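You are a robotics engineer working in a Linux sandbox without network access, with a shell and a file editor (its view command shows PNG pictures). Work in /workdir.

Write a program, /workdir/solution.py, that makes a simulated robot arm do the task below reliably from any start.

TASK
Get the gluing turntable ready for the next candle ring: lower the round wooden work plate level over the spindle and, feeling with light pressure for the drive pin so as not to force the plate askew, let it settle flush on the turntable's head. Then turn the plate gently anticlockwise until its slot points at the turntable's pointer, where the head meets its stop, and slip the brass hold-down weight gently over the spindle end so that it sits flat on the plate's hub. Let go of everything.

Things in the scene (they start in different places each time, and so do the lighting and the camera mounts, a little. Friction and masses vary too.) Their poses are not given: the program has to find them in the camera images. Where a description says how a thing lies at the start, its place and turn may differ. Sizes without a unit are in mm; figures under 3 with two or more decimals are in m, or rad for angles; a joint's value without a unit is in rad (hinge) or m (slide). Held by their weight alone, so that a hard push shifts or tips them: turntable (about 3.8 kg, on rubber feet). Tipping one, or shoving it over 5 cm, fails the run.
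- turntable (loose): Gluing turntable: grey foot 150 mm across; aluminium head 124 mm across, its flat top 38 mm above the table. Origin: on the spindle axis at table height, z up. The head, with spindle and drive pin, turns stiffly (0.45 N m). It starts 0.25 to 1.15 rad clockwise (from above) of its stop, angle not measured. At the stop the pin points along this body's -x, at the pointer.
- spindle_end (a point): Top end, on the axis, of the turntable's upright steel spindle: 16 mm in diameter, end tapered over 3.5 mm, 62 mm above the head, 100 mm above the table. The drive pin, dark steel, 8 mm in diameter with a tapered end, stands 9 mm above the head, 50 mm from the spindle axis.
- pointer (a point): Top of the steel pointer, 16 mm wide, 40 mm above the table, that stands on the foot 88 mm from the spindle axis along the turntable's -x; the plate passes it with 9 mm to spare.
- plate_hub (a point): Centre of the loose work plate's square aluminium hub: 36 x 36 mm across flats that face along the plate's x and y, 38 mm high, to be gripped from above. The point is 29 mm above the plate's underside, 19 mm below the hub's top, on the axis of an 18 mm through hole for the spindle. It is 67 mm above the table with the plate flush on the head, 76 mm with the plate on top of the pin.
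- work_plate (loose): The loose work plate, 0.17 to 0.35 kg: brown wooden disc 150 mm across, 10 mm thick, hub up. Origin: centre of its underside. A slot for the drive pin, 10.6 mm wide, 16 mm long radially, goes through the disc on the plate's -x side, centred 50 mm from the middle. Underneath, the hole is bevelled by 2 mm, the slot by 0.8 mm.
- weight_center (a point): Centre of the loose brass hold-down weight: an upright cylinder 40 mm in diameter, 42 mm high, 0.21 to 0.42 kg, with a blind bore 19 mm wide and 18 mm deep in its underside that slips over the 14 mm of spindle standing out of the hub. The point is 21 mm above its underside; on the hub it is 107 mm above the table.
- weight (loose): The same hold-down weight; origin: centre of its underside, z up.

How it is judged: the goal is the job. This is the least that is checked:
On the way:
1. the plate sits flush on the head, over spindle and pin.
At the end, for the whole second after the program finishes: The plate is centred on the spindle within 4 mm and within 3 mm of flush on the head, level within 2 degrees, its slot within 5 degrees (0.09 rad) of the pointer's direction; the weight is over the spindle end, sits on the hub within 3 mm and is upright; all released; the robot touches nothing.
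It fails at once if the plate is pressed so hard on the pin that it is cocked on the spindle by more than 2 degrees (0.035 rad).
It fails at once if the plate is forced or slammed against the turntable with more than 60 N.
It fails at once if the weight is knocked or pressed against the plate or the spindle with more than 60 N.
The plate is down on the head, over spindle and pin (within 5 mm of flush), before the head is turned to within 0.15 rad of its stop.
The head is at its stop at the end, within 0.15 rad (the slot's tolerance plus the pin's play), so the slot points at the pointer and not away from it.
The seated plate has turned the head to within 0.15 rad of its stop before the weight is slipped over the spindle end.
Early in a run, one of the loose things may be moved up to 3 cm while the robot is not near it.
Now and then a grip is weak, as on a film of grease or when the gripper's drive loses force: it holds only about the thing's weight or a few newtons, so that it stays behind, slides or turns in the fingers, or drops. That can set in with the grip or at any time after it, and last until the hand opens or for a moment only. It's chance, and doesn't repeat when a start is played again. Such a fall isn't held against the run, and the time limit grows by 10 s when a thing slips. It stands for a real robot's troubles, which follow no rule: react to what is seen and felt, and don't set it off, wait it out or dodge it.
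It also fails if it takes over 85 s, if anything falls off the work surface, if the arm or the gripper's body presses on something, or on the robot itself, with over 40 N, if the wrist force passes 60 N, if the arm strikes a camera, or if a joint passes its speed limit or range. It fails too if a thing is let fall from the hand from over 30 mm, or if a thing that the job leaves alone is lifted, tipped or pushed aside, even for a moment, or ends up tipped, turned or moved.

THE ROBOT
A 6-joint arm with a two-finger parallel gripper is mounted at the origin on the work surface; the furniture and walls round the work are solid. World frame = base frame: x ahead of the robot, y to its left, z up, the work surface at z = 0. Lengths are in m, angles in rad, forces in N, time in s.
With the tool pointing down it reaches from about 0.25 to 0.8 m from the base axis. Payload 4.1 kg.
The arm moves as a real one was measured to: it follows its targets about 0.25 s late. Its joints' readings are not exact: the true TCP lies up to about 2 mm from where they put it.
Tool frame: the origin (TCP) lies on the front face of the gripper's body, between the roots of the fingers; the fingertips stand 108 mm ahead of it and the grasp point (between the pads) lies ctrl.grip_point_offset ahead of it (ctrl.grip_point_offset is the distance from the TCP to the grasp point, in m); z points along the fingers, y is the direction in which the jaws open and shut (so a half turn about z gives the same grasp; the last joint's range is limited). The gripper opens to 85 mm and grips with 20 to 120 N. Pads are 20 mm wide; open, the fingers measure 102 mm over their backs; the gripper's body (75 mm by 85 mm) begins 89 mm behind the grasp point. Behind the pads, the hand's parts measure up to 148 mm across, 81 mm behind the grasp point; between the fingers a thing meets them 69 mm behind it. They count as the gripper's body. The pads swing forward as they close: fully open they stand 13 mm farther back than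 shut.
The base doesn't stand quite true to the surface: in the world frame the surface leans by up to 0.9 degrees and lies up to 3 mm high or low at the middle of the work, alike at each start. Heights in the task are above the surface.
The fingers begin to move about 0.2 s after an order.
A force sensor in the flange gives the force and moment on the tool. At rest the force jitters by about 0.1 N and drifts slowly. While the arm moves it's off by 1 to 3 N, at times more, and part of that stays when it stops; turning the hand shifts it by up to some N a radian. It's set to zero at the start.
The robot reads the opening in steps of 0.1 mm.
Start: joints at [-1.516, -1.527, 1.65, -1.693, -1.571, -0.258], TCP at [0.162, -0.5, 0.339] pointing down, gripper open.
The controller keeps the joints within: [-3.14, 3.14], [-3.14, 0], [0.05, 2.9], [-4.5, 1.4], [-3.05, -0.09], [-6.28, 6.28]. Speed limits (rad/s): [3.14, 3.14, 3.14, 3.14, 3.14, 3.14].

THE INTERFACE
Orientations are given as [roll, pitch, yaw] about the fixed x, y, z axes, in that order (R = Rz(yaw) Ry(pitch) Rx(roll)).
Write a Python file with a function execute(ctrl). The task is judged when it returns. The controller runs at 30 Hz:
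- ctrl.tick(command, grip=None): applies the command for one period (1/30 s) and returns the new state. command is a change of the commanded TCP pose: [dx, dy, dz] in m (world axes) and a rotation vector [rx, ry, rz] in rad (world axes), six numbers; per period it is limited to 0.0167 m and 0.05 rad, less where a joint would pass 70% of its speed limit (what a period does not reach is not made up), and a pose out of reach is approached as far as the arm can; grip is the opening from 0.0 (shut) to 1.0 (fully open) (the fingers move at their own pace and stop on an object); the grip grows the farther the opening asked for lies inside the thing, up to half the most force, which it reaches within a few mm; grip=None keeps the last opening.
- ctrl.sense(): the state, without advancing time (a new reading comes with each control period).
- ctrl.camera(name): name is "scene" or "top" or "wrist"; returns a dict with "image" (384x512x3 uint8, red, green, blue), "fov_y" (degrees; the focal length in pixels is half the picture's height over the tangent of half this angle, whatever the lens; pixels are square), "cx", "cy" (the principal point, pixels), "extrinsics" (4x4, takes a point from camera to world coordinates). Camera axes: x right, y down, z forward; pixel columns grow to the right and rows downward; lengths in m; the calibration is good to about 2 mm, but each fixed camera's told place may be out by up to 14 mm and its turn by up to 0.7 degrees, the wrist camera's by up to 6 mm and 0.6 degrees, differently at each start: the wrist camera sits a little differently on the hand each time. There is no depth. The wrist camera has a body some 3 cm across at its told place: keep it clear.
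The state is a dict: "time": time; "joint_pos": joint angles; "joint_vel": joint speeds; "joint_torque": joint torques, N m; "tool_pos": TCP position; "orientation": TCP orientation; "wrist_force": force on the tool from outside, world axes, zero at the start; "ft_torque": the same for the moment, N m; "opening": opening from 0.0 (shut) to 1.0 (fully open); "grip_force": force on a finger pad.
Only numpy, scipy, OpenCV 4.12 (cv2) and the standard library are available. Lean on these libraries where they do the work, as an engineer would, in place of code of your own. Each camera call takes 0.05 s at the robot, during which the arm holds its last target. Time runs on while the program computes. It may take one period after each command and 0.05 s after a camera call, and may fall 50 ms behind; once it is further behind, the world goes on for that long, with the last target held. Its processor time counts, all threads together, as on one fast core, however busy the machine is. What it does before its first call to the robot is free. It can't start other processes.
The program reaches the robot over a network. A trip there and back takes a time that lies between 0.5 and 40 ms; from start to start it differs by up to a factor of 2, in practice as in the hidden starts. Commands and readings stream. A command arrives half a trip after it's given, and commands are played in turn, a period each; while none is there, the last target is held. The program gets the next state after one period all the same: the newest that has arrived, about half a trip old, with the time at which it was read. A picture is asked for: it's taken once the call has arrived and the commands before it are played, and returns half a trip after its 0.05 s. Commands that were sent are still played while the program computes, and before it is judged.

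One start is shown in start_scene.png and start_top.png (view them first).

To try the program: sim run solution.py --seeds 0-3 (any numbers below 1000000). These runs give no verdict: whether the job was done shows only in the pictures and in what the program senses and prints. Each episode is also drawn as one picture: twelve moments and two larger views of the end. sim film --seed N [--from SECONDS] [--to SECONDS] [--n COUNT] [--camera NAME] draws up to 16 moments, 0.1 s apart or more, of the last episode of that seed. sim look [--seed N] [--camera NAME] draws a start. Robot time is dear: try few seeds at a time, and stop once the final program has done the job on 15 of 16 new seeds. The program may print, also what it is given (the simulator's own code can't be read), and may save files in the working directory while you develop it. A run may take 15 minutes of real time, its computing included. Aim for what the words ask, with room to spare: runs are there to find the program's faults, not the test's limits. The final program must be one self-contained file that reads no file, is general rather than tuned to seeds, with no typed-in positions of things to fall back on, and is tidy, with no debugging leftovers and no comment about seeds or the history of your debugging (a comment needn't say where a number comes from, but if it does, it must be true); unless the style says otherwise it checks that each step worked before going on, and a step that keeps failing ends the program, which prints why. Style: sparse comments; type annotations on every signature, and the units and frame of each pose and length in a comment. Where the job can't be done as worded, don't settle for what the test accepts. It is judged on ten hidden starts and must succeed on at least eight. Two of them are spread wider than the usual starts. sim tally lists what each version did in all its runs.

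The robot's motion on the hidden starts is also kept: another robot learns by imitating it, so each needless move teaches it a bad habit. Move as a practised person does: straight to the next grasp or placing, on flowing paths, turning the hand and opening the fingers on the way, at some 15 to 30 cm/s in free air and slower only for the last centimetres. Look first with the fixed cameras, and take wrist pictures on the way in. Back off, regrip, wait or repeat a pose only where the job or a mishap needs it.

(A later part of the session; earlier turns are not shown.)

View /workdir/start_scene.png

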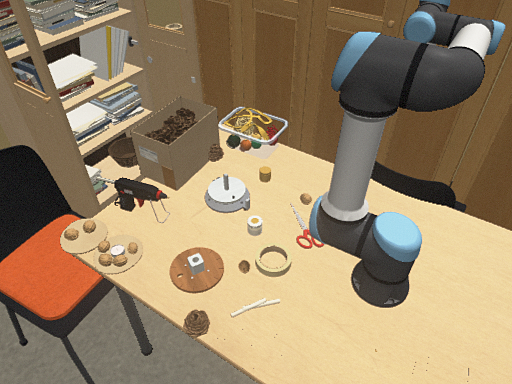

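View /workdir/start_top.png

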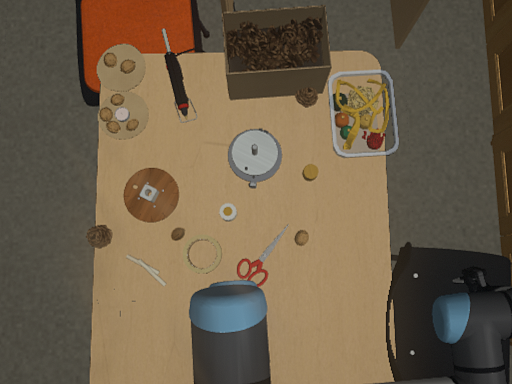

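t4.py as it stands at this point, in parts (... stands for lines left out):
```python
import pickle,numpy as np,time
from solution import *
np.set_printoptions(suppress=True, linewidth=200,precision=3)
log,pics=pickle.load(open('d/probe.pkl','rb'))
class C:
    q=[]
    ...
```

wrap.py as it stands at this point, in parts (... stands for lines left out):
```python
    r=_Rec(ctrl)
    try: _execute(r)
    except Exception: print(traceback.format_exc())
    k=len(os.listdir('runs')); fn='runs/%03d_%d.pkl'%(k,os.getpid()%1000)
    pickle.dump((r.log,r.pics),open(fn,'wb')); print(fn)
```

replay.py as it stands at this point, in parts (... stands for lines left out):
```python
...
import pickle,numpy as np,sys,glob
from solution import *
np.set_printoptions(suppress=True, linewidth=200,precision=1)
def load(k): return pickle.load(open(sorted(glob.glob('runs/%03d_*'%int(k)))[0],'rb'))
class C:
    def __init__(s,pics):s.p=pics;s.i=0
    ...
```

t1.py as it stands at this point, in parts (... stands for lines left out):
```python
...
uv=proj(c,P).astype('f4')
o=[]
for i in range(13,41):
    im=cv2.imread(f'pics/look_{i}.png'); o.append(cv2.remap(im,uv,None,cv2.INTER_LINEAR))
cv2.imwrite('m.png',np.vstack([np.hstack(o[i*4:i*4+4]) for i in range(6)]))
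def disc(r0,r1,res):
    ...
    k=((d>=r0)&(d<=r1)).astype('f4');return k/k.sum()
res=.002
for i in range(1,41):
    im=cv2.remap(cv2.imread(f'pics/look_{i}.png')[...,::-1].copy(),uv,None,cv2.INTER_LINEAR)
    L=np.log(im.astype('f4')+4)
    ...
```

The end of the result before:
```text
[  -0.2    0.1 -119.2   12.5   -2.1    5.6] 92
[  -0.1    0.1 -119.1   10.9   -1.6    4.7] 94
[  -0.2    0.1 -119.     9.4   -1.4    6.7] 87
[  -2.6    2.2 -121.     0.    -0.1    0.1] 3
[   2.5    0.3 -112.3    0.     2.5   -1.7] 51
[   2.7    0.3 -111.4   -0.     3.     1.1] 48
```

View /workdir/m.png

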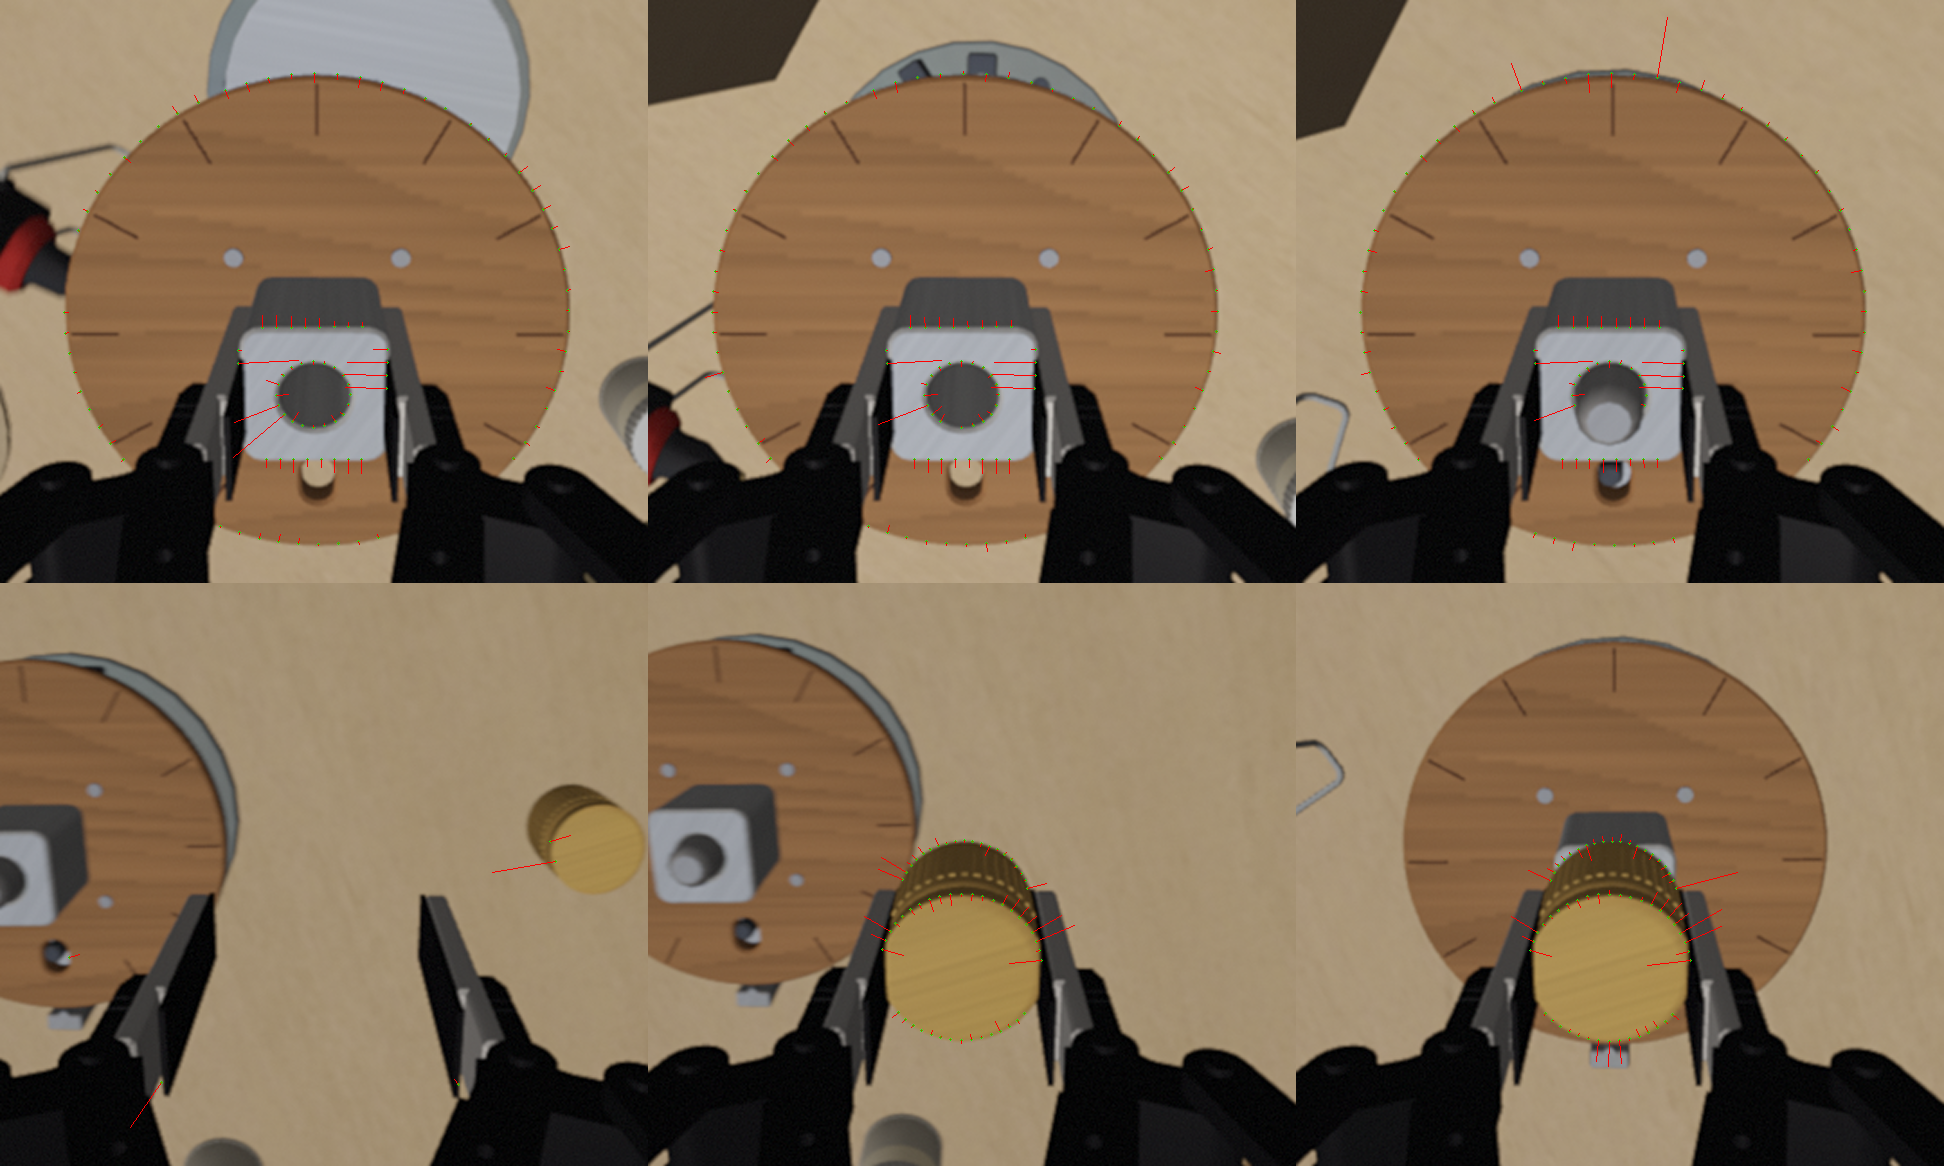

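```bash
cd /workdir; cat > t7.py <<'E'
from replay import *
np.set_printoptions(precision=2)
log,pics=pickle.load(open('d/probe.pkl','rb'))
c=C(pics[2:]);e=Eyes(Arm(c));e.mount=np.r_[np.array([-2.29,-2.77,-.53])*1e-3,np.radians([.18,.38,.85])]
parts=[circle(.02,.042,48,BRASS,BRINK),circle(.02,.042,48,BRASS,WALL),circle(.02,0,48,DARK,WALL),circle(.02,.042,48,DARK,BRINK)]
P=np.array([.379,-.224,-.001,0,-.0034,.0086]);obs=[]
for i in (4,5,6,7,26):
    c.i=i-2;s=e.snap();s.hide_fingers()
    for k,o in enumerate(parts):obs.append((s,k,s.edges(Thing('w',o),matrix(P),2.5),i))
def res(v,raw=0):
    p=P+np.r_[v[:3],0,0,0];out=[]
    for s,k,ed,i in obs:
        pts=ed.points*[1+v[3+k]/.02,1+v[3+k]/.02,1]+[0,0,v[7+k]];out.append(s.misfit(Edges(pts,ed.normals,ed.offsets),matrix(p)))
    return out if raw else np.r_[np.concatenate(out),v[7:]/.001*.5,v[2]/.001*.5]
v=least_squares(res,np.zeros(11),loss='cauchy',f_scale=.4,x_scale=.001).x;print(v*1e3)
for (s,k,ed,i),r in zip(obs,res(v,1)):
    if len(r):print(i,k,len(r),np.round([np.median(r),np.median(abs(r))],2))
E
python3 t7.py
```

```text
[ 0.64 -0.67 -0.94 -0.35 -0.06 -0.18 -0.15 -0.18 -0.23  4.35 -0.15]
4 0 26 [-0.    0.08]
4 1 22 [-0.05  0.17]
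4 2 22 [-0.    0.19]
4 3 26 [0.06 0.09]
5 0 29 [0.03 0.1 ]
5 1 19 [-0.   0.1]
5 2 19 [0.04 0.09]
5 3 29 [0.01 0.07]
6 0 29 [0.05 0.12]
6 1 19 [-0.02  0.15]
6 2 19 [-0.06  0.14]
6 3 29 [0.05 0.12]
7 0 27 [0.04 0.1 ]
7 1 21 [0.07 0.11]
7 2 21 [0.09 0.14]
7 3 27 [-0.08  0.12]
26 0 30 [-0.09  0.13]
26 1 17 [-0.02  0.15]
26 2 18 [-0.08  0.13]
26 3 30 [-0.02  0.12]
```

```bash
cd /workdir; cp solution.py v1.py; python3 - <<'E'
s=open('solution.py').read()
def rep(a,b):
    global s
    assert s.count(a)==1,a
    s=s.replace(a,b)
def between(a,b,new):
    global s
    i=s.index(a);j=s.index(b,i) if b else len(s);s=s[:i]+new+s[j:]

between('DT = 1 / 30','class Mishap','''DT = 1 / 30  # s, control period
STROKE = 0.085  # m, full opening of the jaws
HEAD_TOP, SPINDLE_TOP, POINTER_TOP = 0.038, 0.100, 0.040  # m, turntable frame z
PIN_TOP = HEAD_TOP + 0.009  # m, turntable frame z
PIN_RADIUS, POINTER_RADIUS = 0.050, 0.088  # m from the spindle axis
HUB_TOP = 0.048  # m, plate frame z
WEIGHT_SEAT = HEAD_TOP + HUB_TOP  # m, turntable frame z
CARRY_HEIGHT = 0.132  # m, underside of a carried thing above the table
TRAVEL_HEIGHT = 0.255  # m, world z of the TCP with the hand empty
SPEED, ACCELERATION = 0.26, 0.7  # m/s and m/s^2 in free air
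LEVER = 0.21  # m of path that one rad of turning counts for
TOUCH = 3.0  # N, upward force that counts as contact
GIVE = 0.0004  # m/s for each N that the hand yields to
FIRM = 25.0  # N on a pad; less is a weak grip
STOP_TORQUE = 0.8  # N m, well over the head's running torque
TRIES = 4
FLIP = np.diag([1.0, -1.0, -1.0])

# How far a fitted pose is expected to lie from its guess (m and rad, laid out as a pose).
STANDING = np.array([0.005, 0.005, 0.001, 0.1, 0.002, 0.002])
HELD = np.array([0.002, 0.002, 0.001, 0.03, 0.002, 0.002])
LOOSE = np.array([0.008, 0.008, 0.008, 0.1, 0.08, 0.08])


''')
between('@dataclass(frozen=True, eq=False)','def hub_outline','''@dataclass(frozen=True, eq=False)
class Thing:
    name: str
    outline: Array
    enough: int  # outline points that must agree with a picture
    radius: float = 0.0  # m, of the round face by which it is found
    face: float = 0.0  # m, z of that face in the thing's frame
    mix: tuple = PALE
    width: float = 0.0  # m, between the pads
    hold: float = 0.0  # m, z of the TCP in the thing's frame when it is gripped


''')
between('TURNTABLE = Thing','# ------','''TURNTABLE = Thing("turntable", circle(0.0618, HEAD_TOP, 72, PALE), 22, 0.062, HEAD_TOP, PALE)
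PLATE = Thing("plate", np.vstack([circle(0.075, 0.010, 72, DARK, BRINK),
                                  circle(0.075, 0.0, 72, DARK, WALL), hub_outline()]),
              58, 0.075, 0.010, DARK, 0.036, 0.120)
WEIGHT = Thing("weight", np.vstack([circle(0.0198, 0.0418, 48, BRASS),
                                    circle(0.0198, 0.004, 48, DARK, WALL)]),
               34, 0.020, 0.042, BRASS, 0.040, 0.118)
PADS = Thing("pads", pad_outline(), 45)


''')
between('    def plan_view','        level = colours @','''    def plan_view(self, pose: Array, half: float, step: float) -> tuple[Array, Array, Array]:
        """Square of half-side half (m) in the xy plane of pose: world points (m), colours, in view."""
        ticks = np.arange(-half, half + step / 2, step)
        frame = matrix(pose * [1, 1, 1, 0, 1, 1])
        points = frame[:3, 3] + ticks[:, None, None] * frame[:3, 0] + ticks[:, None] * frame[:3, 1]
        return points, *self.sample(self.project(points))

    def at_height(self, points: Array, z: float) -> Array:
        """World points (m) moved along their lines of sight to the world height z (m)."""
        eye = self.camera[:3, 3]
        return eye + (points - eye) * (z - eye[2]) / (points[..., 2:] - eye[2])

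    def find_rim(self, thing: Thing, pose: Array, reach: float) -> tuple[Array, float]:
        """Pose shifted by up to reach (m) onto the thing's round face, and the share of rim seen."""
        step = 0.0015  # m
        face = raised(pose, thing.face)
        middle = face[:3]
        points, colours, clear = self.plan_view(face, thing.radius + reach + 3 * step, step)
''')
between('def find_by_colour','def soft','''class Overview:
    """The top camera's view of the arm's reach, in colours relative to the table's."""

    STEP = 0.003  # m for each pixel

    def __init__(self, shot: Shot) -> None:
        self.shot = shot
        self.points, colours, self.clear = shot.plan_view(np.array([0.45, 0, 0.03, 0, 0, 0]), 0.5, self.STEP)
        log = np.log(colours + 4)
        tint = np.dstack([log[..., 0] - log[..., 1], log[..., 1] - log[..., 2], log[..., 1]])
        third = len(tint) // 3
        table = np.median(tint[third:-third:3, third:-third:3], (0, 1))
        self.red, self.yellow, self.light = np.moveaxis(tint - table, -1, 0)

    def find(self, thing: Thing) -> Array:
        """Rough pose of a thing that stands on the table."""
        mask, radii = {  # m: the thing's own ring, then the ring of table round it
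            TURNTABLE: ((self.yellow < -0.17) & (self.light > -0.5), (0, 0.060, 0.090, 0.100)),
            PLATE: (self.red > 0.09, (0.030, 0.072, 0.080, 0.090)),
            WEIGHT: ((self.yellow > 0.22) & (self.red < 0.16), (0, 0.018, 0.030, 0.040)),
        }[thing]
        radii = np.array(radii) / self.STEP
        score = disc_mean(mask & self.clear, *radii[:2]) - disc_mean(mask & self.clear, *radii[2:])
        best = np.unravel_index(cv2.GaussianBlur(score, (5, 5), 1).argmax(), score.shape)
        if score[best] < 0.6:
            raise Mishap(f"the top camera does not show the {thing.name}")
        pose = np.r_[self.shot.at_height(self.points[best], thing.face)[:2], 0, 0, 0, 0]
        return self.shot.find_rim(thing, pose, 0.008)[0]

    def clutter(self, turntable: Array, weight: Array) -> tuple[Array, Array]:
        """World points (m) of large things, taken to be tall, and of the small ones and the turntable."""
        odd = (np.abs(self.red) > 0.11) | (np.abs(self.yellow) > 0.17) | (self.light < -0.45)
        odd &= np.linalg.norm(self.points[..., :2] - weight[:2], axis=-1) > 0.036
        _, labels, stats, _ = cv2.connectedComponentsWithStats(odd.astype(np.uint8))
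        large = stats[labels, cv2.CC_STAT_AREA] * self.STEP ** 2 > 0.005
        known = np.linalg.norm(self.points[..., :2] - turntable[:2], axis=-1) < 0.1
        tall = odd & large & ~known & (self.light > -0.3)  # the floor is darker
        tall = cv2.morphologyEx(tall.astype(np.uint8), cv2.MORPH_OPEN, np.ones((3, 3))) > 0
        return self.shot.at_height(self.points[tall], 0.09), self.points[odd & (known | ~large)]


''')
between('    def plan(self','        scale =','''    def plan(self, poses: list[Array], radii: tuple = (), braking: float = 0.5, end_speed: float = 0.0) -> None:
        """Route from the target through hand poses; corner radii in m, braking in m/s^2, speed in m/s."""
''')
rep('''            enter, leave = (corner + (end - corner) * min(limit, radius / (apart_6(end, corner) + 1e-9))
                            for end, limit in ((path[-1][-1], 1.0), (after, 0.6)))''','''            enter, leave = (corner + leg * min(limit, radius / (np.linalg.norm(leg[:3]) + 1e-9))
                            for leg, limit in ((path[-1][-1] - corner, 1.0), (after - corner, 0.6)))''')
rep("for before, corner, after, radius in zip(corners, corners[1:], corners[2:], radii):","for corner, after, radius in zip(corners[1:], corners[2:], radii):")
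between('        done, pace = [0.0]','            done.append','''        done, pace = [0.0], 0.0
        while done[-1] < marks[-1]:
            allowed = np.sqrt(end_speed ** 2 + 2 * braking * (marks[-1] - done[-1])) - braking * DT / 2
            pace = min(SPEED, pace + ACCELERATION * DT, max(allowed, end_speed, 0.005))
''')
rep('''    def finish(self) -> None:
        while len(self.route):
            self.step()
''','''    def halt(self) -> None:
        self.route = self.route[:0]

    def move(self, poses: list[Array], radii: tuple = ()) -> None:
        """Go through hand poses and come to rest; corner radii in m."""
        self.plan(poses, radii)
        while len(self.route):
            self.step()
        self.settle()

    def settle(self) -> None:
        self.wait(lambda: np.linalg.norm(self.state["tool_pos"] - self.target[:3]) < 0.002, 0.6)
''')
between('def apart_6',None,'''# ---------------------------------------------------------------- eyes

class Eyes:
    """Keeps the poses of the things, and calibrates the wrist camera and the table's lean."""

    def __init__(self, arm: Arm) -> None:
        self.arm = arm
        self.poses: dict[Thing, Array] = {}  # the plate's yaw is that of its slot
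        self.marks: dict[str, float] = {}  # rad, world yaw of the pin and of the pointer
        self.mark_merits: dict[str, float] = {}
        self.mount = np.zeros(6)  # m and rotation vector: true wrist camera in the told one's frame
        self.lean = np.zeros(2)  # rad, of the table about world x and y
        self.sightings: list[tuple[Thing, Shot, Edges]] = []
        self.anchors: dict[Thing, Array] = {}  # poses at which the sighted things stood
        self.untouched = {TURNTABLE, PLATE}  # things that serve for calibration
        self.told_mount = np.linalg.inv(arm.hand()) @ arm.ctrl.camera("wrist")["extrinsics"]

    def survey(self, things: tuple) -> Overview:
        """Rough poses from the top camera."""
        shot = Shot(self.arm.ctrl.camera("top"))
        overview = Overview(shot)
        for thing in things:
            pose = self.poses[thing] = np.r_[overview.find(thing)[:4], self.lean]
            if thing is PLATE:
                pose[3] = shot.slot(pose)[0]
            if thing is TURNTABLE:
                self.marks = {"pin": shot.pin(pose)[0], "pointer": shot.pointer(pose)[0]}
        return overview

    def snap(self) -> Shot:
        """Wrist picture. A double step before and after makes up for the time it takes."""
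        moving = len(self.arm.route) > 8
        if moving:
            self.arm.step(2)
        reply = self.arm.ctrl.camera("wrist")
        if moving:
            self.arm.step(2)
        shot = Shot(reply)
        shot.camera = self.camera(shot, self.mount)
        if not self.sighted(PADS) and self.arm.gap() > STROKE - 0.0005:
            self.sight_pads(shot)
        shot.hide_fingers()
        return shot

    @staticmethod
    def camera(shot: Shot, mount: Array) -> Array:
        """Wrist camera's frame (4x4, camera to world) for a given correction of its mount."""
        correction = np.eye(4)
        correction[:3, :3], correction[:3, 3] = rotation(mount[3:]), mount[:3]
        return shot.told @ correction

    def hand(self, shot: Shot) -> Array:
        """Hand frame (4x4, hand to world) when a wrist picture was taken."""
        return shot.told @ np.linalg.inv(self.told_mount)

    def sighted(self, thing: Thing) -> list[tuple[Thing, Shot, Edges]]:
        return [sighting for sighting in self.sightings if sighting[0] is thing]

    def forget(self, thing: Thing, keep: int = 0) -> None:
        """Drop all but the newest sightings of a thing that has been moved."""
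        older = self.sighted(thing)[::-1][keep:]
        self.sightings = [seen for seen in self.sightings if all(seen is not old for old in older)]
        if thing is TURNTABLE:
            self.mark_merits = {}

    def solve(self, residuals: Callable[[Array], Array], count: int) -> Array:
        def paced(values: Array) -> Array:
            self.arm.keep_moving()
            return residuals(values)
        return least_squares(paced, np.zeros(count), method="lm", x_scale=1.0, ftol=1e-3,
                             max_nfev=6 * count).x

    def sight_pads(self, shot: Shot) -> None:
        """Place the wrist camera by the open pads, if they show clearly."""
        hand, mount = self.hand(shot), np.zeros(6)
        spread = np.array([0.004, 0.004, 0.002, 0.003, 0.003, 0.01])  # as the mount
        for reach in (20, 6, 2):
            shot.camera = self.camera(shot, mount)
            edges = shot.edges(PADS, hand, reach)
            mount = mount + spread * self.solve(lambda v: np.r_[
                soft(shot.misfit(edges, hand, self.camera(shot, mount + spread * v)), reach / 4),
                mount / spread + v], 6)
        if (np.abs(shot.misfit(edges, hand, self.camera(shot, mount))) < 0.6).sum() >= PADS.enough:
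            self.mount = mount
            self.sightings.append((PADS, shot, edges))
        shot.camera = self.camera(shot, self.mount)

    def fit(self, shot: Shot, thing: Thing, pose: Array, spread: Array, reaches: tuple) -> tuple[Array, Edges]:
        """Pose near the given one that fits the edges within reaches (px), and the edges that agree."""
        prior = pose
        for reach in reaches:
            edges = shot.edges(thing, matrix(pose), reach)
            pose = pose + spread * self.solve(lambda v: np.r_[
                soft(shot.misfit(edges, matrix(pose + spread * v)), reach / 3), (pose - prior) / spread + v], 6)
        good = np.abs(shot.misfit(edges, matrix(pose))) < 0.8
        return pose, Edges(edges.points[good], edges.normals[good], edges.offsets[good])

    def search(self, shot: Shot, thing: Thing, guesses: list[Array], reach: float,
               spread: Array) -> Optional[tuple[Array, Edges]]:
        """Best fitting pose, with its edges, within reach (m) of any of the guessed poses."""
        rims = []
        for guess in guesses:
            rims.append(shot.find_rim(thing, guess, reach))
            self.arm.keep_moving()
        starts = []
        for pose, share in sorted(rims, key=lambda rim: -rim[1])[:5]:
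            if share < 0.2:
                break
            starts.append((pose, 0))
            yaw, contrast = shot.slot(pose) if thing is PLATE else (0.0, 0.0)
            if contrast > 0.35 and abs(wrap(yaw - pose[3])) > 0.08:
                starts.append((np.r_[pose[:3], yaw, pose[4:]], 4))
        reaches = (10, 6, 3, 2) if spread is LOOSE else (5, 2)
        fits = [(*self.fit(shot, thing, pose, spread, reaches), bonus) for pose, bonus in starts]
        fits = [fit for fit in fits if len(fit[1].points) >= thing.enough]
        return max(fits, key=lambda fit: len(fit[1].points) + fit[2])[:2] if fits else None

    def locate(self, shot: Shot, thing: Thing) -> bool:
        """Update the pose of a thing that lies about where it is expected."""
        found = self.search(shot, thing, [self.poses[thing]], 0.06, STANDING)
        if found is None:
            return False
        pose, edges = found
        if thing in self.untouched:
            if apart(pose, self.poses[thing]) > 0.005:
                self.forget(thing)
            self.sightings.append((thing, shot, edges))
            self.anchors[thing] = pose
        self.poses[thing] = pose
        if thing is TURNTABLE:
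            self.read_marks(shot)
        return True

    def read_marks(self, shot: Shot) -> None:
        """Keep the yaws of pin and pointer from the view that is most nearly straight down on each."""
        pose = self.poses[TURNTABLE]
        for name, (yaw, contrast), least, radius in (("pin", shot.pin(pose), 0.4, PIN_RADIUS),
                                                     ("pointer", shot.pointer(pose), 0.2, POINTER_RADIUS)):
            merit = 1 / (0.1 + apart(shot.camera[:3, 3], pose[:3] + radius * radial(np.array(yaw))))
            if contrast > least and merit > self.mark_merits.get(name, 0) and abs(wrap(yaw - self.marks[name])) < 0.5:
                self.marks[name], self.mark_merits[name] = yaw, merit

    def calibrate(self) -> None:
        """Fit the camera's mount, the table's lean and the standing things to all sightings at once."""
        things = list(self.anchors)
        # Unknowns: mount, lean, x y z yaw of the pads in the hand frame, x y z yaw of each thing.
        start = np.r_[self.mount, self.lean, np.zeros(4), *(self.anchors[thing][:4] for thing in things)]
        spread = np.r_[0.004, 0.004, 0.004, 0.006, 0.006, 0.012, 0.008, 0.008, 0.0003, 0.0003, 0.001, 0.01,
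                       [0.01, 0.01, 0.004, 0.1] * len(things)]

        def poses_in(values: Array) -> dict:
            return {thing: np.r_[values[12 + 4 * k:16 + 4 * k], values[6:8]] for k, thing in enumerate(things)}

        def misfits(values: Array) -> list[Array]:
            frames = {thing: matrix(pose) for thing, pose in poses_in(values).items()}
            return [shot.misfit(edges, self.hand(shot) @ matrix(np.r_[values[8:12], 0, 0])
                                if thing is PADS else frames[thing], self.camera(shot, values[:6]))
                    for thing, shot, edges in self.sightings]

        def residuals(scaled: Array) -> Array:
            values = start + spread * scaled
            levels = values[12:].reshape(-1, 4)[:, :3] @ [values[7], -values[6], 1]  # m, of one table
            return np.r_[soft(np.concatenate(misfits(values)), 0.6), np.diff(levels) / 0.001,
                         values[:12] / spread[:12], scaled[12:]]

        values = start + spread * self.solve(residuals, len(start))
        worst = max(zip(misfits(values), self.sightings), key=lambda pair: np.median(np.abs(pair[0])))
        print('cal', np.round(values * 1e3, 1), [(s[0].name[:2], len(s[2].points)) for s in self.sightings], round(np.median(np.abs(worst[0])), 2))  #DBG
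        if np.median(np.abs(worst[0])) > 0.5 and len(self.sighted(worst[1][0])) > 1:
            self.forget(worst[1][0], keep=1)
            self.calibrate()
            return
        self.mount, self.lean, self.anchors = values[:6], values[6:8], poses_in(values)
        self.poses.update({thing: self.anchors[thing].copy() for thing in things if thing in self.untouched})
        self.poses[WEIGHT][4:] = self.lean


# ---------------------------------------------------------------- job

class Job:
    def __init__(self, ctrl: Any) -> None:
        self.arm = Arm(ctrl)
        self.eyes = Eyes(self.arm)
        self.poses = self.eyes.poses
        self.parked = self.arm.target.copy()  # hand pose that leaves the top camera a free view
        self.homes: dict[Thing, Array] = {}  # poses in which the things first stood
        self.grasp = np.eye(4)  # 4x4, held thing to hand frame
        self.grasp_known = True
        self.aloft = False  # the held thing has nothing under it
        overview = self.eyes.survey((TURNTABLE, PLATE, WEIGHT))
        self.tall, self.low = overview.clutter(self.poses[TURNTABLE], self.poses[WEIGHT])
        print({k.name: np.round(v[:4] * 1e3) for k, v in self.poses.items()}, self.eyes.marks)  #DBG

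    # ---- poses

    def held(self, commanded: bool = False) -> Array:
        """Pose of the held thing, by the measured or the commanded hand."""
        return pose_of((matrix(self.arm.target) if commanded else self.arm.hand()) @ self.grasp)

    def hand_for(self, pose: Array, near_yaw: float) -> Array:
        """Hand pose that brings the held thing to pose."""
        return pose_of(matrix(pose) @ np.linalg.inv(self.grasp), near_yaw)

    def seat(self, height: float, yaw: float) -> Array:
        """Pose on the spindle's axis at height (m, turntable frame z)."""
        pose = raised(self.poses[TURNTABLE], height)
        pose[3] = yaw
        return pose

    def height(self, pose: Array) -> float:
        """Height (m) of a pose above the table."""
        turntable = matrix(self.poses[TURNTABLE])
        return float((pose[:3] - turntable[:3, 3]) @ turntable[:3, 2])

    def on_spindle(self, pose: Array) -> bool:
        height = self.height(pose)
        return apart(pose, self.seat(height, 0)) < 0.004 and height < SPINDLE_TOP - 0.005

    def seated(self, pose: Array, height: float) -> bool:
        """Whether a pose is level, on the spindle and at height (m, turntable frame z)."""
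        return (self.on_spindle(pose) and abs(self.height(pose) - height) < 0.003
                and np.linalg.norm(pose[4:] - self.eyes.lean) < 0.035)

    def grasp_pose(self, thing: Thing, yaw: float) -> Array:
        """Hand pose for gripping a thing, with the hand's yaw near the given one."""
        pose = raised(self.poses[thing], thing.hold)
        pose[3] = yaw + wrap(pose[3] - yaw, np.pi / 2) if thing is PLATE else yaw
        return pose

    def plate_yaw(self) -> float:
        """Hand yaw on the hub that takes little turning and lets the camera see the turntable later."""
        plate, turntable, now = self.poses[PLATE], self.poses[TURNTABLE], self.arm.target[3]
        nearest = now + wrap(plate[3] - now, np.pi / 2)
        if PLATE in self.homes and apart(plate, self.arm.target) < 0.015:
            return nearest
        turn = wrap(self.eyes.marks["pin"] - plate[3])
        heading = np.arctan2(turntable[1] - plate[1], turntable[0] - plate[0])
        return min(nearest + np.arange(-2, 3) * np.pi / 2,
                   key=lambda yaw: abs(yaw - now) + 10 * max(abs(wrap(yaw + turn - heading)) - 1.2, 0)
                   + 10 * max(abs(yaw + turn + 0.5) - 3.5, 0))

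    def weight_yaw(self) -> float:
        """Hand yaw on the weight that keeps fingers and knuckles clear of its neighbours."""
        weight, now = self.poses[WEIGHT], self.arm.target[3]
        tall, low = (offsets[np.linalg.norm(offsets, axis=1) < 0.15]
                     for offsets in (self.tall[:, :2] - weight[:2], self.low[:, :2] - weight[:2]))

        def clearance(offsets: Array, yaw: float, half_size: tuple) -> float:
            """Distance (m) of world offsets (m) from a rectangle (m, hand frame)."""
            outside = np.maximum(np.abs(offsets @ rotation([0, 0, yaw])[:2, :2]) - half_size, 0)
            return np.linalg.norm(outside, axis=1).min(initial=1.0)

        def cost(yaw: float) -> float:
            return (abs(yaw - now) + 150 * max(0.045 - clearance(tall, yaw, (0.025, 0.072)), 0)
                    + 100 * max(0.025 - clearance(low, yaw, (0.012, 0.045)), 0))

        return min(now + np.linspace(-1.6, 1.6, 21), key=cost)

    # ---- picking up

    def approach(self, thing: Thing, yaw: float, vias: list[Array], radii: tuple) -> None:
        """Fly onto a thing through vias (world points, m), aiming by wrist pictures on the way."""
        arm, eyes = self.arm, self.eyes
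        goal = self.grasp_pose(thing, yaw)
        points = np.array([arm.target[:3], *vias, raised(goal, 0.115)[:3]])
        way = np.cumsum(np.linalg.norm(np.diff(points, axis=0)[:, :2], axis=1)) + 1e-6
        turns = arm.target[3:] + (goal[3:] - arm.target[3:]) * (way / way[-1])[:, None]
        arm.plan([*np.c_[points[1:], turns], goal], (*radii, 0.07), braking=0.2)
        watched = [TURNTABLE, PLATE] if thing in eyes.untouched else [thing]
        confirmed, next_shot = False, 0.0
        while len(arm.route):
            self.step_guarded()
            hand = arm.state["tool_pos"]
            if confirmed:
                continue
            if arm.target[2] < goal[2] + 0.04:
                arm.halt()
                raise Mishap(f"the wrist camera does not show the {thing.name} lying still")
            near = [other for other in watched if apart(hand, self.poses[other]) < 0.125]
            wants_pads = not eyes.sighted(PADS) and apart(hand, self.poses[TURNTABLE]) < 0.24
            last = apart(hand, goal) < 0.06 and hand[2] < goal[2] + 0.105
            if not (near or wants_pads) or arm.state["time"] < next_shot - 0.25 * last:
                continue
            next_shot = arm.state["time"] + 0.4
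            shot = eyes.snap()
            found = [other for other in near if eyes.locate(shot, other)]
            print('shot', round(next_shot - .4, 2), round(hand[2] - goal[2], 3), [(o.name, np.round(self.poses[o] * 1e3, 1)) for o in found])  #DBG
            if thing not in found:
                continue
            if thing in eyes.untouched:
                eyes.calibrate()
            aimed, goal = goal, self.grasp_pose(thing, yaw)
            confirmed = last and apart(goal, aimed) < 0.005
            if last and not confirmed:
                arm.plan([raised(goal, max(arm.target[2] - goal[2], 0.07)), goal], (0.01,), braking=0.2)
            else:
                arm.reaim(goal)
            if confirmed:
                arm.jaws = thing.width + 0.014

    def step_guarded(self) -> None:
        """One period along the route with the hand empty; backs off if it meets something."""
        arm = self.arm
        arm.step()
        if arm.state["wrist_force"][2] > 12:
            arm.halt()
            clear = raised(pose_of(arm.hand(), arm.target[3]), 0.01)
            for _ in range(5):
                arm.command(clear)
            raise Mishap("the hand met something on its way down")

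    def fetch(self, thing: Thing) -> None:
        """Bring the hand to a thing and grip it."""
        arm = self.arm
        yaw = self.plate_yaw() if thing is PLATE else self.weight_yaw()
        if thing in self.homes and apart(arm.target, self.poses[thing]) < 0.008 and abs(yaw - arm.target[3]) < 0.4:
            arm.plan([self.grasp_pose(thing, yaw)], braking=0.2)
            while len(arm.route):
                self.step_guarded()
        elif not self.eyes.sighted(TURNTABLE):
            self.approach(thing, yaw, [np.r_[0.95 * self.poses[TURNTABLE][:2], TRAVEL_HEIGHT]], (0.16,))
        else:
            self.approach(thing, yaw, [np.r_[arm.target[:2], max(arm.target[2], TRAVEL_HEIGHT - 0.005)]], (0.04,))
        self.eyes.untouched.discard(thing)
        self.homes.setdefault(thing, self.poses[thing].copy())
        arm.jaws = min(arm.jaws, thing.width + 0.014)
        for _ in range(30):
            arm.jaws = max(arm.jaws - 0.055 * DT, thing.width - 0.010)
            arm.step()
            if arm.state["grip_force"] > FIRM:
                break
        arm.jaws = thing.width - 0.010
        if arm.state["grip_force"] < FIRM or abs(arm.gap() - thing.width + 0.001) > 0.004:
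            raise Mishap(f"no firm grip on the {thing.name}")
        self.grasp, self.grasp_known = np.linalg.inv(arm.hand()) @ matrix(self.poses[thing]), True

    # ---- holding

    def lost(self, thing: Thing) -> bool:
        return self.arm.gap() < thing.width - 0.007

    def check_held(self, thing: Thing) -> None:
        if self.lost(thing):
            self.arm.halt()
            raise Mishap(f"the {thing.name} slipped out of the hand")
        self.poses[thing] = self.held()

    def measure_grasp(self, shot: Shot, thing: Thing) -> bool:
        """Measure how the held thing sits in the hand; returns whether it has slipped."""
        eyes = self.eyes
        shot.camera = eyes.camera(shot, eyes.mount)
        hand = eyes.hand(shot)
        expected = pose_of(hand @ self.grasp)
        pose, edges = eyes.fit(shot, thing, expected, HELD, (4, 2))
        shift = np.linalg.norm((pose - expected)[:3])
        n = len(edges.points)  #DBG
        if len(edges.points) < 1.25 * thing.enough or shift > 0.002:
            self.check_held(thing)
            slips = [matrix(np.array([0, 0, -0.095, 0, 0, tip])) @ matrix(np.array([0, 0, 0.095 - sag, 0, 0, 0]))
                     for sag in (-0.005, 0, 0.006, 0.012, 0.018) for tip in (-0.15, 0, 0.15)]  # hand frame
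            found = eyes.search(shot, thing, [pose_of(hand @ slip @ self.grasp) for slip in slips], 0.008, LOOSE)
            if found is None:
                self.arm.halt()
                self.grasp_known = False
                raise Mishap(f"the {thing.name} has shifted badly in the hand")
            print('  loose', len(found[1].points))  #DBG
            if len(found[1].points) > len(edges.points) + 3:
                pose = found[0]
            shift = np.linalg.norm((pose - expected)[:3])
        self.grasp = np.linalg.inv(hand) @ matrix(pose)
        self.poses[thing] = pose
        print('inhand', round(self.arm.state['time'], 2), n, np.round(pose_of(self.grasp) * 1e3, 1))  #DBG
        return shift > 0.003 or np.linalg.norm((pose - expected)[4:]) > 0.03

    def lifted(self) -> Array:
        """Hand pose straight above the present one that holds the thing level at carrying height."""
        pose = self.held(commanded=True)
        pose[2] += max(CARRY_HEIGHT - self.height(pose), 0)
        pose[4:] = self.eyes.lean
        return self.hand_for(pose, self.arm.target[3])

    def carry(self, thing: Thing) -> None:
        """Lift the held thing and bring it to just above the spindle's end."""
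        arm, eyes = self.arm, self.eyes
        start = self.held()
        yaw = arm.target[3] + (wrap(eyes.marks["pin"] - start[3]) if thing is PLATE else 0.0)

        def over_spindle(height: float) -> Array:
            """Hand pose with the thing at height (m, turntable frame z)."""
            return self.hand_for(self.seat(height, eyes.marks["pin"] if thing is PLATE else start[3]), yaw)

        arm.plan([self.lifted(), over_spindle(CARRY_HEIGHT), over_spindle(SPINDLE_TOP + 0.005)],
                 (0.055, 0.03), end_speed=0.02)
        self.aloft = True
        looks = [np.inf, 0.165, 0.115] if thing is PLATE else [np.inf, 0.10]  # m from the spindle
        while len(arm.route):
            arm.step()
            self.check_held(thing)
            now = self.poses[thing]
            weak = arm.state["grip_force"] < FIRM
            if looks and now[2] > start[2] + 0.015 and apart(now, self.poses[TURNTABLE]) < looks[0]:
                shot = eyes.snap()
                weak |= self.measure_grasp(shot, thing)
                if looks.pop(0) < np.inf:
                    self.sight_spindle(shot, thing)
                arm.reaim(over_spindle(SPINDLE_TOP + 0.005))
            if weak and apart(now, start) < 0.04 < apart(now, self.poses[TURNTABLE]):
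                arm.halt()
                raise Mishap(f"the grip on the {thing.name} is weak")

    def sight_spindle(self, shot: Shot, thing: Thing) -> None:
        """Check the spindle's place in a picture taken past the held thing."""
        eyes = self.eyes
        shot.hide(thing, self.poses[thing])
        if thing is PLATE and eyes.locate(shot, TURNTABLE):
            eyes.calibrate()
        if thing is WEIGHT and eyes.locate(shot, PLATE):
            offset = self.poses[PLATE][:2] - self.seat(HEAD_TOP, 0)[:2]
            print('plate off', offset * 1e3)  #DBG
            if np.linalg.norm(offset) > 0.0025:
                self.poses[TURNTABLE][:2] += offset

    def lower(self, thing: Thing, floor: float, slow: list[tuple[float, float, float]], cruise: float) -> None:
        """Lower the held thing until it rests at floor (m above the table), yielding to what it feels.

        slow lists stretches as (top, bottom, speed) in m above the table and m/s; cruise is in m/s.
        """
        arm = self.arm
        began = clock = looked = arm.state["time"]
        start_height = self.height(self.held(commanded=True))
        readings, touched, pressing, stalled = [], np.inf, False, 0.0
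        middle = arm.target[3]
        sweeps = [0.12, -0.12, 0.35, -0.35, 0.6, -0.6]  # rad from the first yaw, in search of the pin
        while True:
            self.check_held(thing)
            hand = pose_of(arm.hand(), arm.target[3])
            height, aimed = self.height(self.poses[thing]), self.height(self.held(commanded=True))
            if height > start_height - 0.003 and touched == np.inf and clock < began + 0.6 or not readings:
                readings.append(arm.state["wrist_force"])
            force = arm.state["wrist_force"] - np.mean(readings[-8:], 0)
            was_pressing, pressing = pressing, force[2] > (TOUCH / 2 if pressing else TOUCH)
            if pressing and height < floor + 0.003 or height < floor - 0.004:
                break
            period = np.clip(arm.state["time"] - clock, DT, 3 * DT) if looked == clock else DT
            clock = arm.state["time"]
            target = arm.target.copy()
            if height < start_height - 0.003:
                target[:2] += np.clip(GIVE * (force[:2] - np.clip(force[:2], -1.5, 1.5)), -0.005, 0.005) * DT
            if not pressing:
                speed = min([cruise] + [np.sqrt(pace ** 2 + 0.25 * max(aimed - top, bottom - aimed, 0))
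                                        for top, bottom, pace in slow + [(touched + 0.01, touched - 0.002, 0.003)]])
                rise = -speed * period
                if was_pressing:
                    target[3] = hand[3]
            elif not was_pressing:
                rise, touched, speed = max(height - aimed, 0), height, 0.0
                print('touch', round(clock, 2), round(height * 1e3, 1), np.round(force, 1))  #DBG
            else:
                rise = GIVE * (force[2] - TOUCH - 1) * DT
                if thing is PLATE and abs(height - PIN_TOP) < 0.003 and sweeps:
                    rest = middle + sweeps[0] - target[3]
                    target[3] += np.clip(rest, -0.15 * DT, 0.15 * DT)
                    if abs(rest) < 0.002:
                        sweeps.pop(0)
                else:
                    stalled += DT
            if stalled > 3.0:
                raise Mishap(f"the {thing.name} is stuck {1000 * (height - floor):.0f} mm above its place")
            arm.command(raised(target, rise))
            if self.grasp_known and speed > 0.015 and (looked == began or clock > looked + 0.5):
                looked = clock = arm.state["time"]
                if self.measure_grasp(self.eyes.snap(), thing):
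                    self.line_up(thing, floor)
        print('lowered', round(clock, 2), round((height - floor) * 1e3, 2), np.round(force, 1), np.round((self.poses[thing] - self.seat(height, 0))[:2] * 1e3, 2))  #DBG
        arm.command(raised(arm.target, max(height - aimed, 0)))
        self.aloft = False

    def line_up(self, thing: Thing, floor: float) -> None:
        """Level a held thing on the spindle's axis, a little above floor (m, turntable frame z) or higher."""
        pose = self.held()
        if apart(pose, self.poses[TURNTABLE]) > 0.04:
            return
        height = max(self.height(pose), floor) + 0.001
        if not self.on_spindle(pose):
            height = max(height, SPINDLE_TOP + 0.004)
            self.arm.move([raised(self.arm.target, height - self.height(self.held(commanded=True)))])
        yaw = self.eyes.marks["pin"] if thing is PLATE and height > PIN_TOP + 0.0005 else pose[3]
        self.arm.move([self.hand_for(self.seat(height, yaw), self.arm.target[3])])

    def check_seated(self, thing: Thing, height: float) -> None:
        """Look that the held thing sits at height (m, turntable frame z)."""
        self.measure_grasp(self.eyes.snap(), thing)
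        if not self.seated(self.poses[thing], height):
            raise Mishap(f"the {thing.name} is not down in its place")

    def turn_to_stop(self) -> None:
        """Turn the seated plate anticlockwise until the head's stop is felt."""
        arm = self.arm
        pointer = self.eyes.marks["pointer"]
        force_tare, torque_tare = arm.state["wrist_force"] * [1, 1, 0], arm.state["ft_torque"][2]
        allowed = np.array([14.0, 14.0, 3.0])  # N, world axes; driving the pin takes 9 N sideways
        speed = 0.0  # rad/s
        while torque_tare - arm.state["ft_torque"][2] < STOP_TORQUE:
            self.check_held(PLATE)
            if arm.state["grip_force"] < FIRM or arm.gap() > PLATE.width + 0.002:
                raise Mishap("the grip on the plate is too weak to turn it")
            if wrap(self.poses[PLATE][3] - pointer) > 0.13:
                raise Mishap("no stop is felt at the pointer")
            pose = self.held(commanded=True)
            speed = min(speed + 1.5 * DT, 0.6, np.sqrt(0.05 ** 2 + 2 * max(wrap(pointer + 0.01 - pose[3]), 0)))
            force = arm.state["wrist_force"] - force_tare
            pose[:3] += GIVE * (force - np.clip(force, -allowed, allowed)) * DT
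            pose[3] += speed * DT
            arm.command(self.hand_for(pose, arm.target[3]))
        pose = self.held(commanded=True)
        print('stop', round(arm.state['time'], 2), wrap(self.held()[3] - pointer))  #DBG
        pose[3] = self.held()[3] - 0.04  # unloads the pin and leaves it in the middle of the slot
        arm.command(self.hand_for(pose, arm.target[3]))
        self.check_seated(PLATE, HEAD_TOP)
        if abs(wrap(self.poses[PLATE][3] - pointer - 0.04)) > 0.09:
            raise Mishap("the plate stopped with its slot off the pointer")

    def release(self, thing: Thing, opening: float) -> None:
        """Open the jaws to opening (m)."""
        self.arm.jaws = opening
        if not self.arm.wait(lambda: self.arm.gap() > thing.width + 0.006, 1.5):
            raise Mishap("the jaws do not open")

    # ---- mishaps

    def put_back(self, thing: Thing) -> None:
        """Set the held thing down where it first stood."""
        arm = self.arm
        margin = 0.006 if self.grasp_known else 0.04  # m, that it may hang lower than thought
        above = raised(np.r_[self.homes[thing][:3], self.held(commanded=True)[3], self.eyes.lean], margin)
        route = [self.hand_for(above, arm.target[3])]
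        if apart(self.held(commanded=True), above) > 0.015:
            lifted = raised(self.lifted(), margin)
            route = [lifted, np.r_[route[0][:2], lifted[2:]], *route]
        arm.plan(route, (0.02, 0.03)[:len(route) - 1], braking=0.25, end_speed=0.01)
        while len(arm.route):
            arm.step()
            self.check_held(thing)
        self.lower(thing, margin - 0.006, [], 0.008) if self.grasp_known else self.feel_down(thing)

    def feel_down(self, thing: Thing) -> None:
        """Go down slowly until a thing that hangs in an unknown way meets the table."""
        arm = self.arm
        tare = arm.state["wrist_force"][2]
        while arm.state["wrist_force"][2] < tare + TOUCH + 1 and self.height(self.poses[thing]) > -0.003:
            arm.command(raised(arm.target, -0.012 * DT))
            self.check_held(thing)
        arm.command(pose_of(arm.hand(), arm.target[3]))

    def look_for(self, thing: Thing) -> bool:
        """Search one wrist picture for a thing that may have fallen: lying level first, then leaning."""
        eyes, last = self.eyes, self.poses[thing]
        shot = eyes.snap()
        table = last[2] - self.height(last)
        levels = (0, HEAD_TOP, PIN_TOP) if thing is PLATE else (0, HEAD_TOP + PLATE.face, WEIGHT_SEAT)
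        level = [np.r_[last[:2], table + height, last[3], eyes.lean] for height in levels]
        leaning = [np.r_[last[:2], table + height + thing.radius * np.sin(lean), last[3], lean * axis[:2]]
                   for height in levels[::2] for lean in (0.15, 0.3, 0.5)
                   for axis in radial(np.arange(8) * np.pi / 4)]
        found = eyes.search(shot, thing, level, 0.11, STANDING)
        if found is None or len(found[1].points) < 1.5 * thing.enough:
            other = eyes.search(shot, thing, level + leaning, 0.08, LOOSE)
            if other is not None and (found is None or len(other[1].points) > len(found[1].points) + 8):
                found = other
        if found is not None:
            self.poses[thing] = found[0]
            print('found', round(self.arm.state['time'], 2), np.round(found[0] * 1e3, 1), len(found[1].points))  #DBG
        return found is not None

    def recover(self, thing: Thing) -> None:
        """Empty the hand and find the thing again."""
        arm = self.arm
        arm.halt()
        if self.aloft and not self.lost(thing):
            try:
                self.put_back(thing)
            except Mishap:
                if not self.lost(thing):
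                    raise
        self.aloft = False
        self.release(thing, STROKE)
        arm.settle()
        arm.wait(lambda: arm.gap() > STROKE - 0.002, 0.5)
        if self.look_for(thing):
            return
        high = np.r_[arm.target[:2], TRAVEL_HEIGHT + 0.04, arm.target[3], self.eyes.lean]
        arm.move([high, np.r_[self.poses[thing][:2], high[2:]]], (0.03,))
        if not self.look_for(thing):
            arm.move([self.parked])
            self.eyes.survey((thing,))

    # ---- the job

    def seat_plate(self) -> None:
        self.fetch(PLATE)
        if not self.seated(self.poses[PLATE], HEAD_TOP):
            if self.on_spindle(self.poses[PLATE]):
                self.aloft = True
                self.line_up(PLATE, PIN_TOP)
            else:
                self.carry(PLATE)
            self.lower(PLATE, HEAD_TOP, [(SPINDLE_TOP + 0.001, SPINDLE_TOP - 0.004, 0.009),
                                         (PIN_TOP + 0.001, PIN_TOP - 0.002, 0.004),
                                         (HEAD_TOP + 0.0005, 0, 0.003)], 0.04)
            self.check_seated(PLATE, HEAD_TOP)
        self.turn_to_stop()
        self.release(PLATE, WEIGHT.width + 0.026)

    def place_weight(self) -> None:
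        arm = self.arm
        if not self.seated(self.poses[WEIGHT], WEIGHT_SEAT):
            self.fetch(WEIGHT)
            self.carry(WEIGHT)
            self.lower(WEIGHT, WEIGHT_SEAT, [(SPINDLE_TOP + 0.001, SPINDLE_TOP - 0.003, 0.008),
                                             (WEIGHT_SEAT + 0.0005, 0, 0.003)], 0.02)
            self.check_seated(WEIGHT, WEIGHT_SEAT)
            self.release(WEIGHT, WEIGHT.width + 0.026)
        arm.move([raised(arm.target, max(WEIGHT_SEAT + WEIGHT.hold + 0.06 - self.height(arm.target), 0.001))])
        if not (self.eyes.locate(self.eyes.snap(), WEIGHT) and self.seated(self.poses[WEIGHT], WEIGHT_SEAT)):
            raise Mishap("the weight does not sit on the hub")
        print('final', round(arm.state['time'], 2), np.round((self.poses[WEIGHT] - self.seat(WEIGHT_SEAT, 0)) * 1e3, 1))  #DBG

    def run(self) -> None:
        for thing, step in ((PLATE, self.seat_plate), (WEIGHT, self.place_weight)):
            for attempt in range(1, TRIES + 1):
                try:
                    step()
                    break
                except Mishap as mishap:
                    if attempt == TRIES:
                        raise
                    print(f"{self.arm.state['time']:.1f} s: {mishap}; trying again")
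                    self.recover(thing)


def execute(ctrl: Any) -> None:
    cv2.setNumThreads(1)
    try:
        Job(ctrl).run()
        print("Done: the plate is seated and at its stop, and the weight is on the hub")
    except Mishap as mishap:
        print(f"Stopped: {mishap}")
''')
open('solution.py','w').write(s)
E
cat > wrap.py <<'E'

import pickle, os, traceback
np.set_printoptions(suppress=True, linewidth=200, legacy='1.25')
_execute = execute
class _Rec:
    def __init__(s, c):
        s.c=c; s.n=0; s.grip_point_offset=c.grip_point_offset
        s.fn='runs/%03d_%d.pkl'%(len(os.listdir('runs')),os.getpid()%1000); s.f=open(s.fn,'wb',0); print(s.fn)
    def sense(s): return s.c.sense()
    def tick(s, cmd, grip=None):
        if 'HOOK' in globals(): grip=HOOK(s.c.sense(),grip)
        r=s.c.tick(cmd,grip); s.n+=1; s.f.write(pickle.dumps(dict(r,cmd=np.array(cmd),grip=grip))); return r
    def camera(s, n):
        r=s.c.camera(n); s.f.write(pickle.dumps(dict(r,name=n,s=s.c.sense(),i=s.n))); return r
def execute(ctrl):
    try: _execute(_Rec(ctrl))
    except Exception: print(traceback.format_exc())
E
cat > ld.py <<'E'
import pickle,glob
def load(k):
    f=open(sorted(glob.glob('runs/%03d_*'%int(k)))[0] if '_' not in str(k) else 'runs/%s.pkl'%k,'rb');o=[]
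    try:
        while 1:o.append(pickle.load(f))
    except Exception:pass
    if isinstance(o[0],tuple):return o[0]
    return [x for x in o if 'cmd' in x],[x for x in o if 'image' in x]
E
sed -i 's/^def load.*/from ld import load/' replay.py
sed -i "s/^fn=.*/from ld import load/; s/^log,pics=.*/log,pics=load(sys.argv[1])/" pl.py
sed -i "s/^    log,pics=.*/    log,pics=load(k)/; s/^rows=/from ld import load\nrows=/" sm.py
for s in $(seq 41 70); do sim look --seed $s --camera top >/dev/null; done
cat > t8.py <<'E'
from replay import *
import time
log,pics=load(0);ims=[]
for i in range(1,71):
    p=dict(pics[1],image=cv2.imread(f'pics/look_{i}.png')[...,::-1].copy());c=C([pics[0],p]);t=time.process_time()
    import io,contextlib
    with contextlib.redirect_stdout(io.StringIO()): j=Job(c)
    t=time.process_time()-t
    s=Shot(p);P=j.poses;j.arm.target[3]=-1.2;y=j.weight_yaw()
    print(i,'%.2f slot %.2f pin %.2f ptr %.2f  d %.2f'%(t,s.slot(P[PLATE])[1],s.pin(P[TURNTABLE])[1],s.pointer(P[TURNTABLE])[1],wrap(j.eyes.marks['pointer']-j.eyes.marks['pin'])))
    im=cv2.resize(p['image'][...,::-1],None,fx=1.25,fy=1.25);px=lambda q:(s.project(np.array(q))*1.25+.1).astype(int)
    for q,col in((j.tall,(0,0,255)),(j.low,(255,0,0))):
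        u=px(q)[::3];u=u[(u>=0).all(1)&(u[:,0]<640)&(u[:,1]<480)];im[u[:,1],u[:,0]]=col
    w=P[WEIGHT][:3]+[0,0,.042];d=radial(np.array(y+np.pi/2))*.072;cv2.line(im,tuple(px(w-d)),tuple(px(w+d)),(0,255,0))
    for th,a,r,z in((PLATE,P[PLATE][3],.05,.006),(TURNTABLE,j.eyes.marks['pin'],.05,.042),(TURNTABLE,j.eyes.marks['pointer'],.088,.04)):
        cv2.circle(im,tuple(px(P[th][:3]+r*radial(np.array(a))+[0,0,z])),6,(0,255,255))
    ims.append(im[100:340,130:500])
cv2.imwrite('m.png',np.vstack([np.hstack(ims[i:i+5]) for i in range(0,35,5)]));cv2.imwrite('m2.png',np.vstack([np.hstack(ims[i:i+5]) for i in range(35,70,5)]))
E
OMP_NUM_THREADS=1 python3 t8.py | paste - -
```

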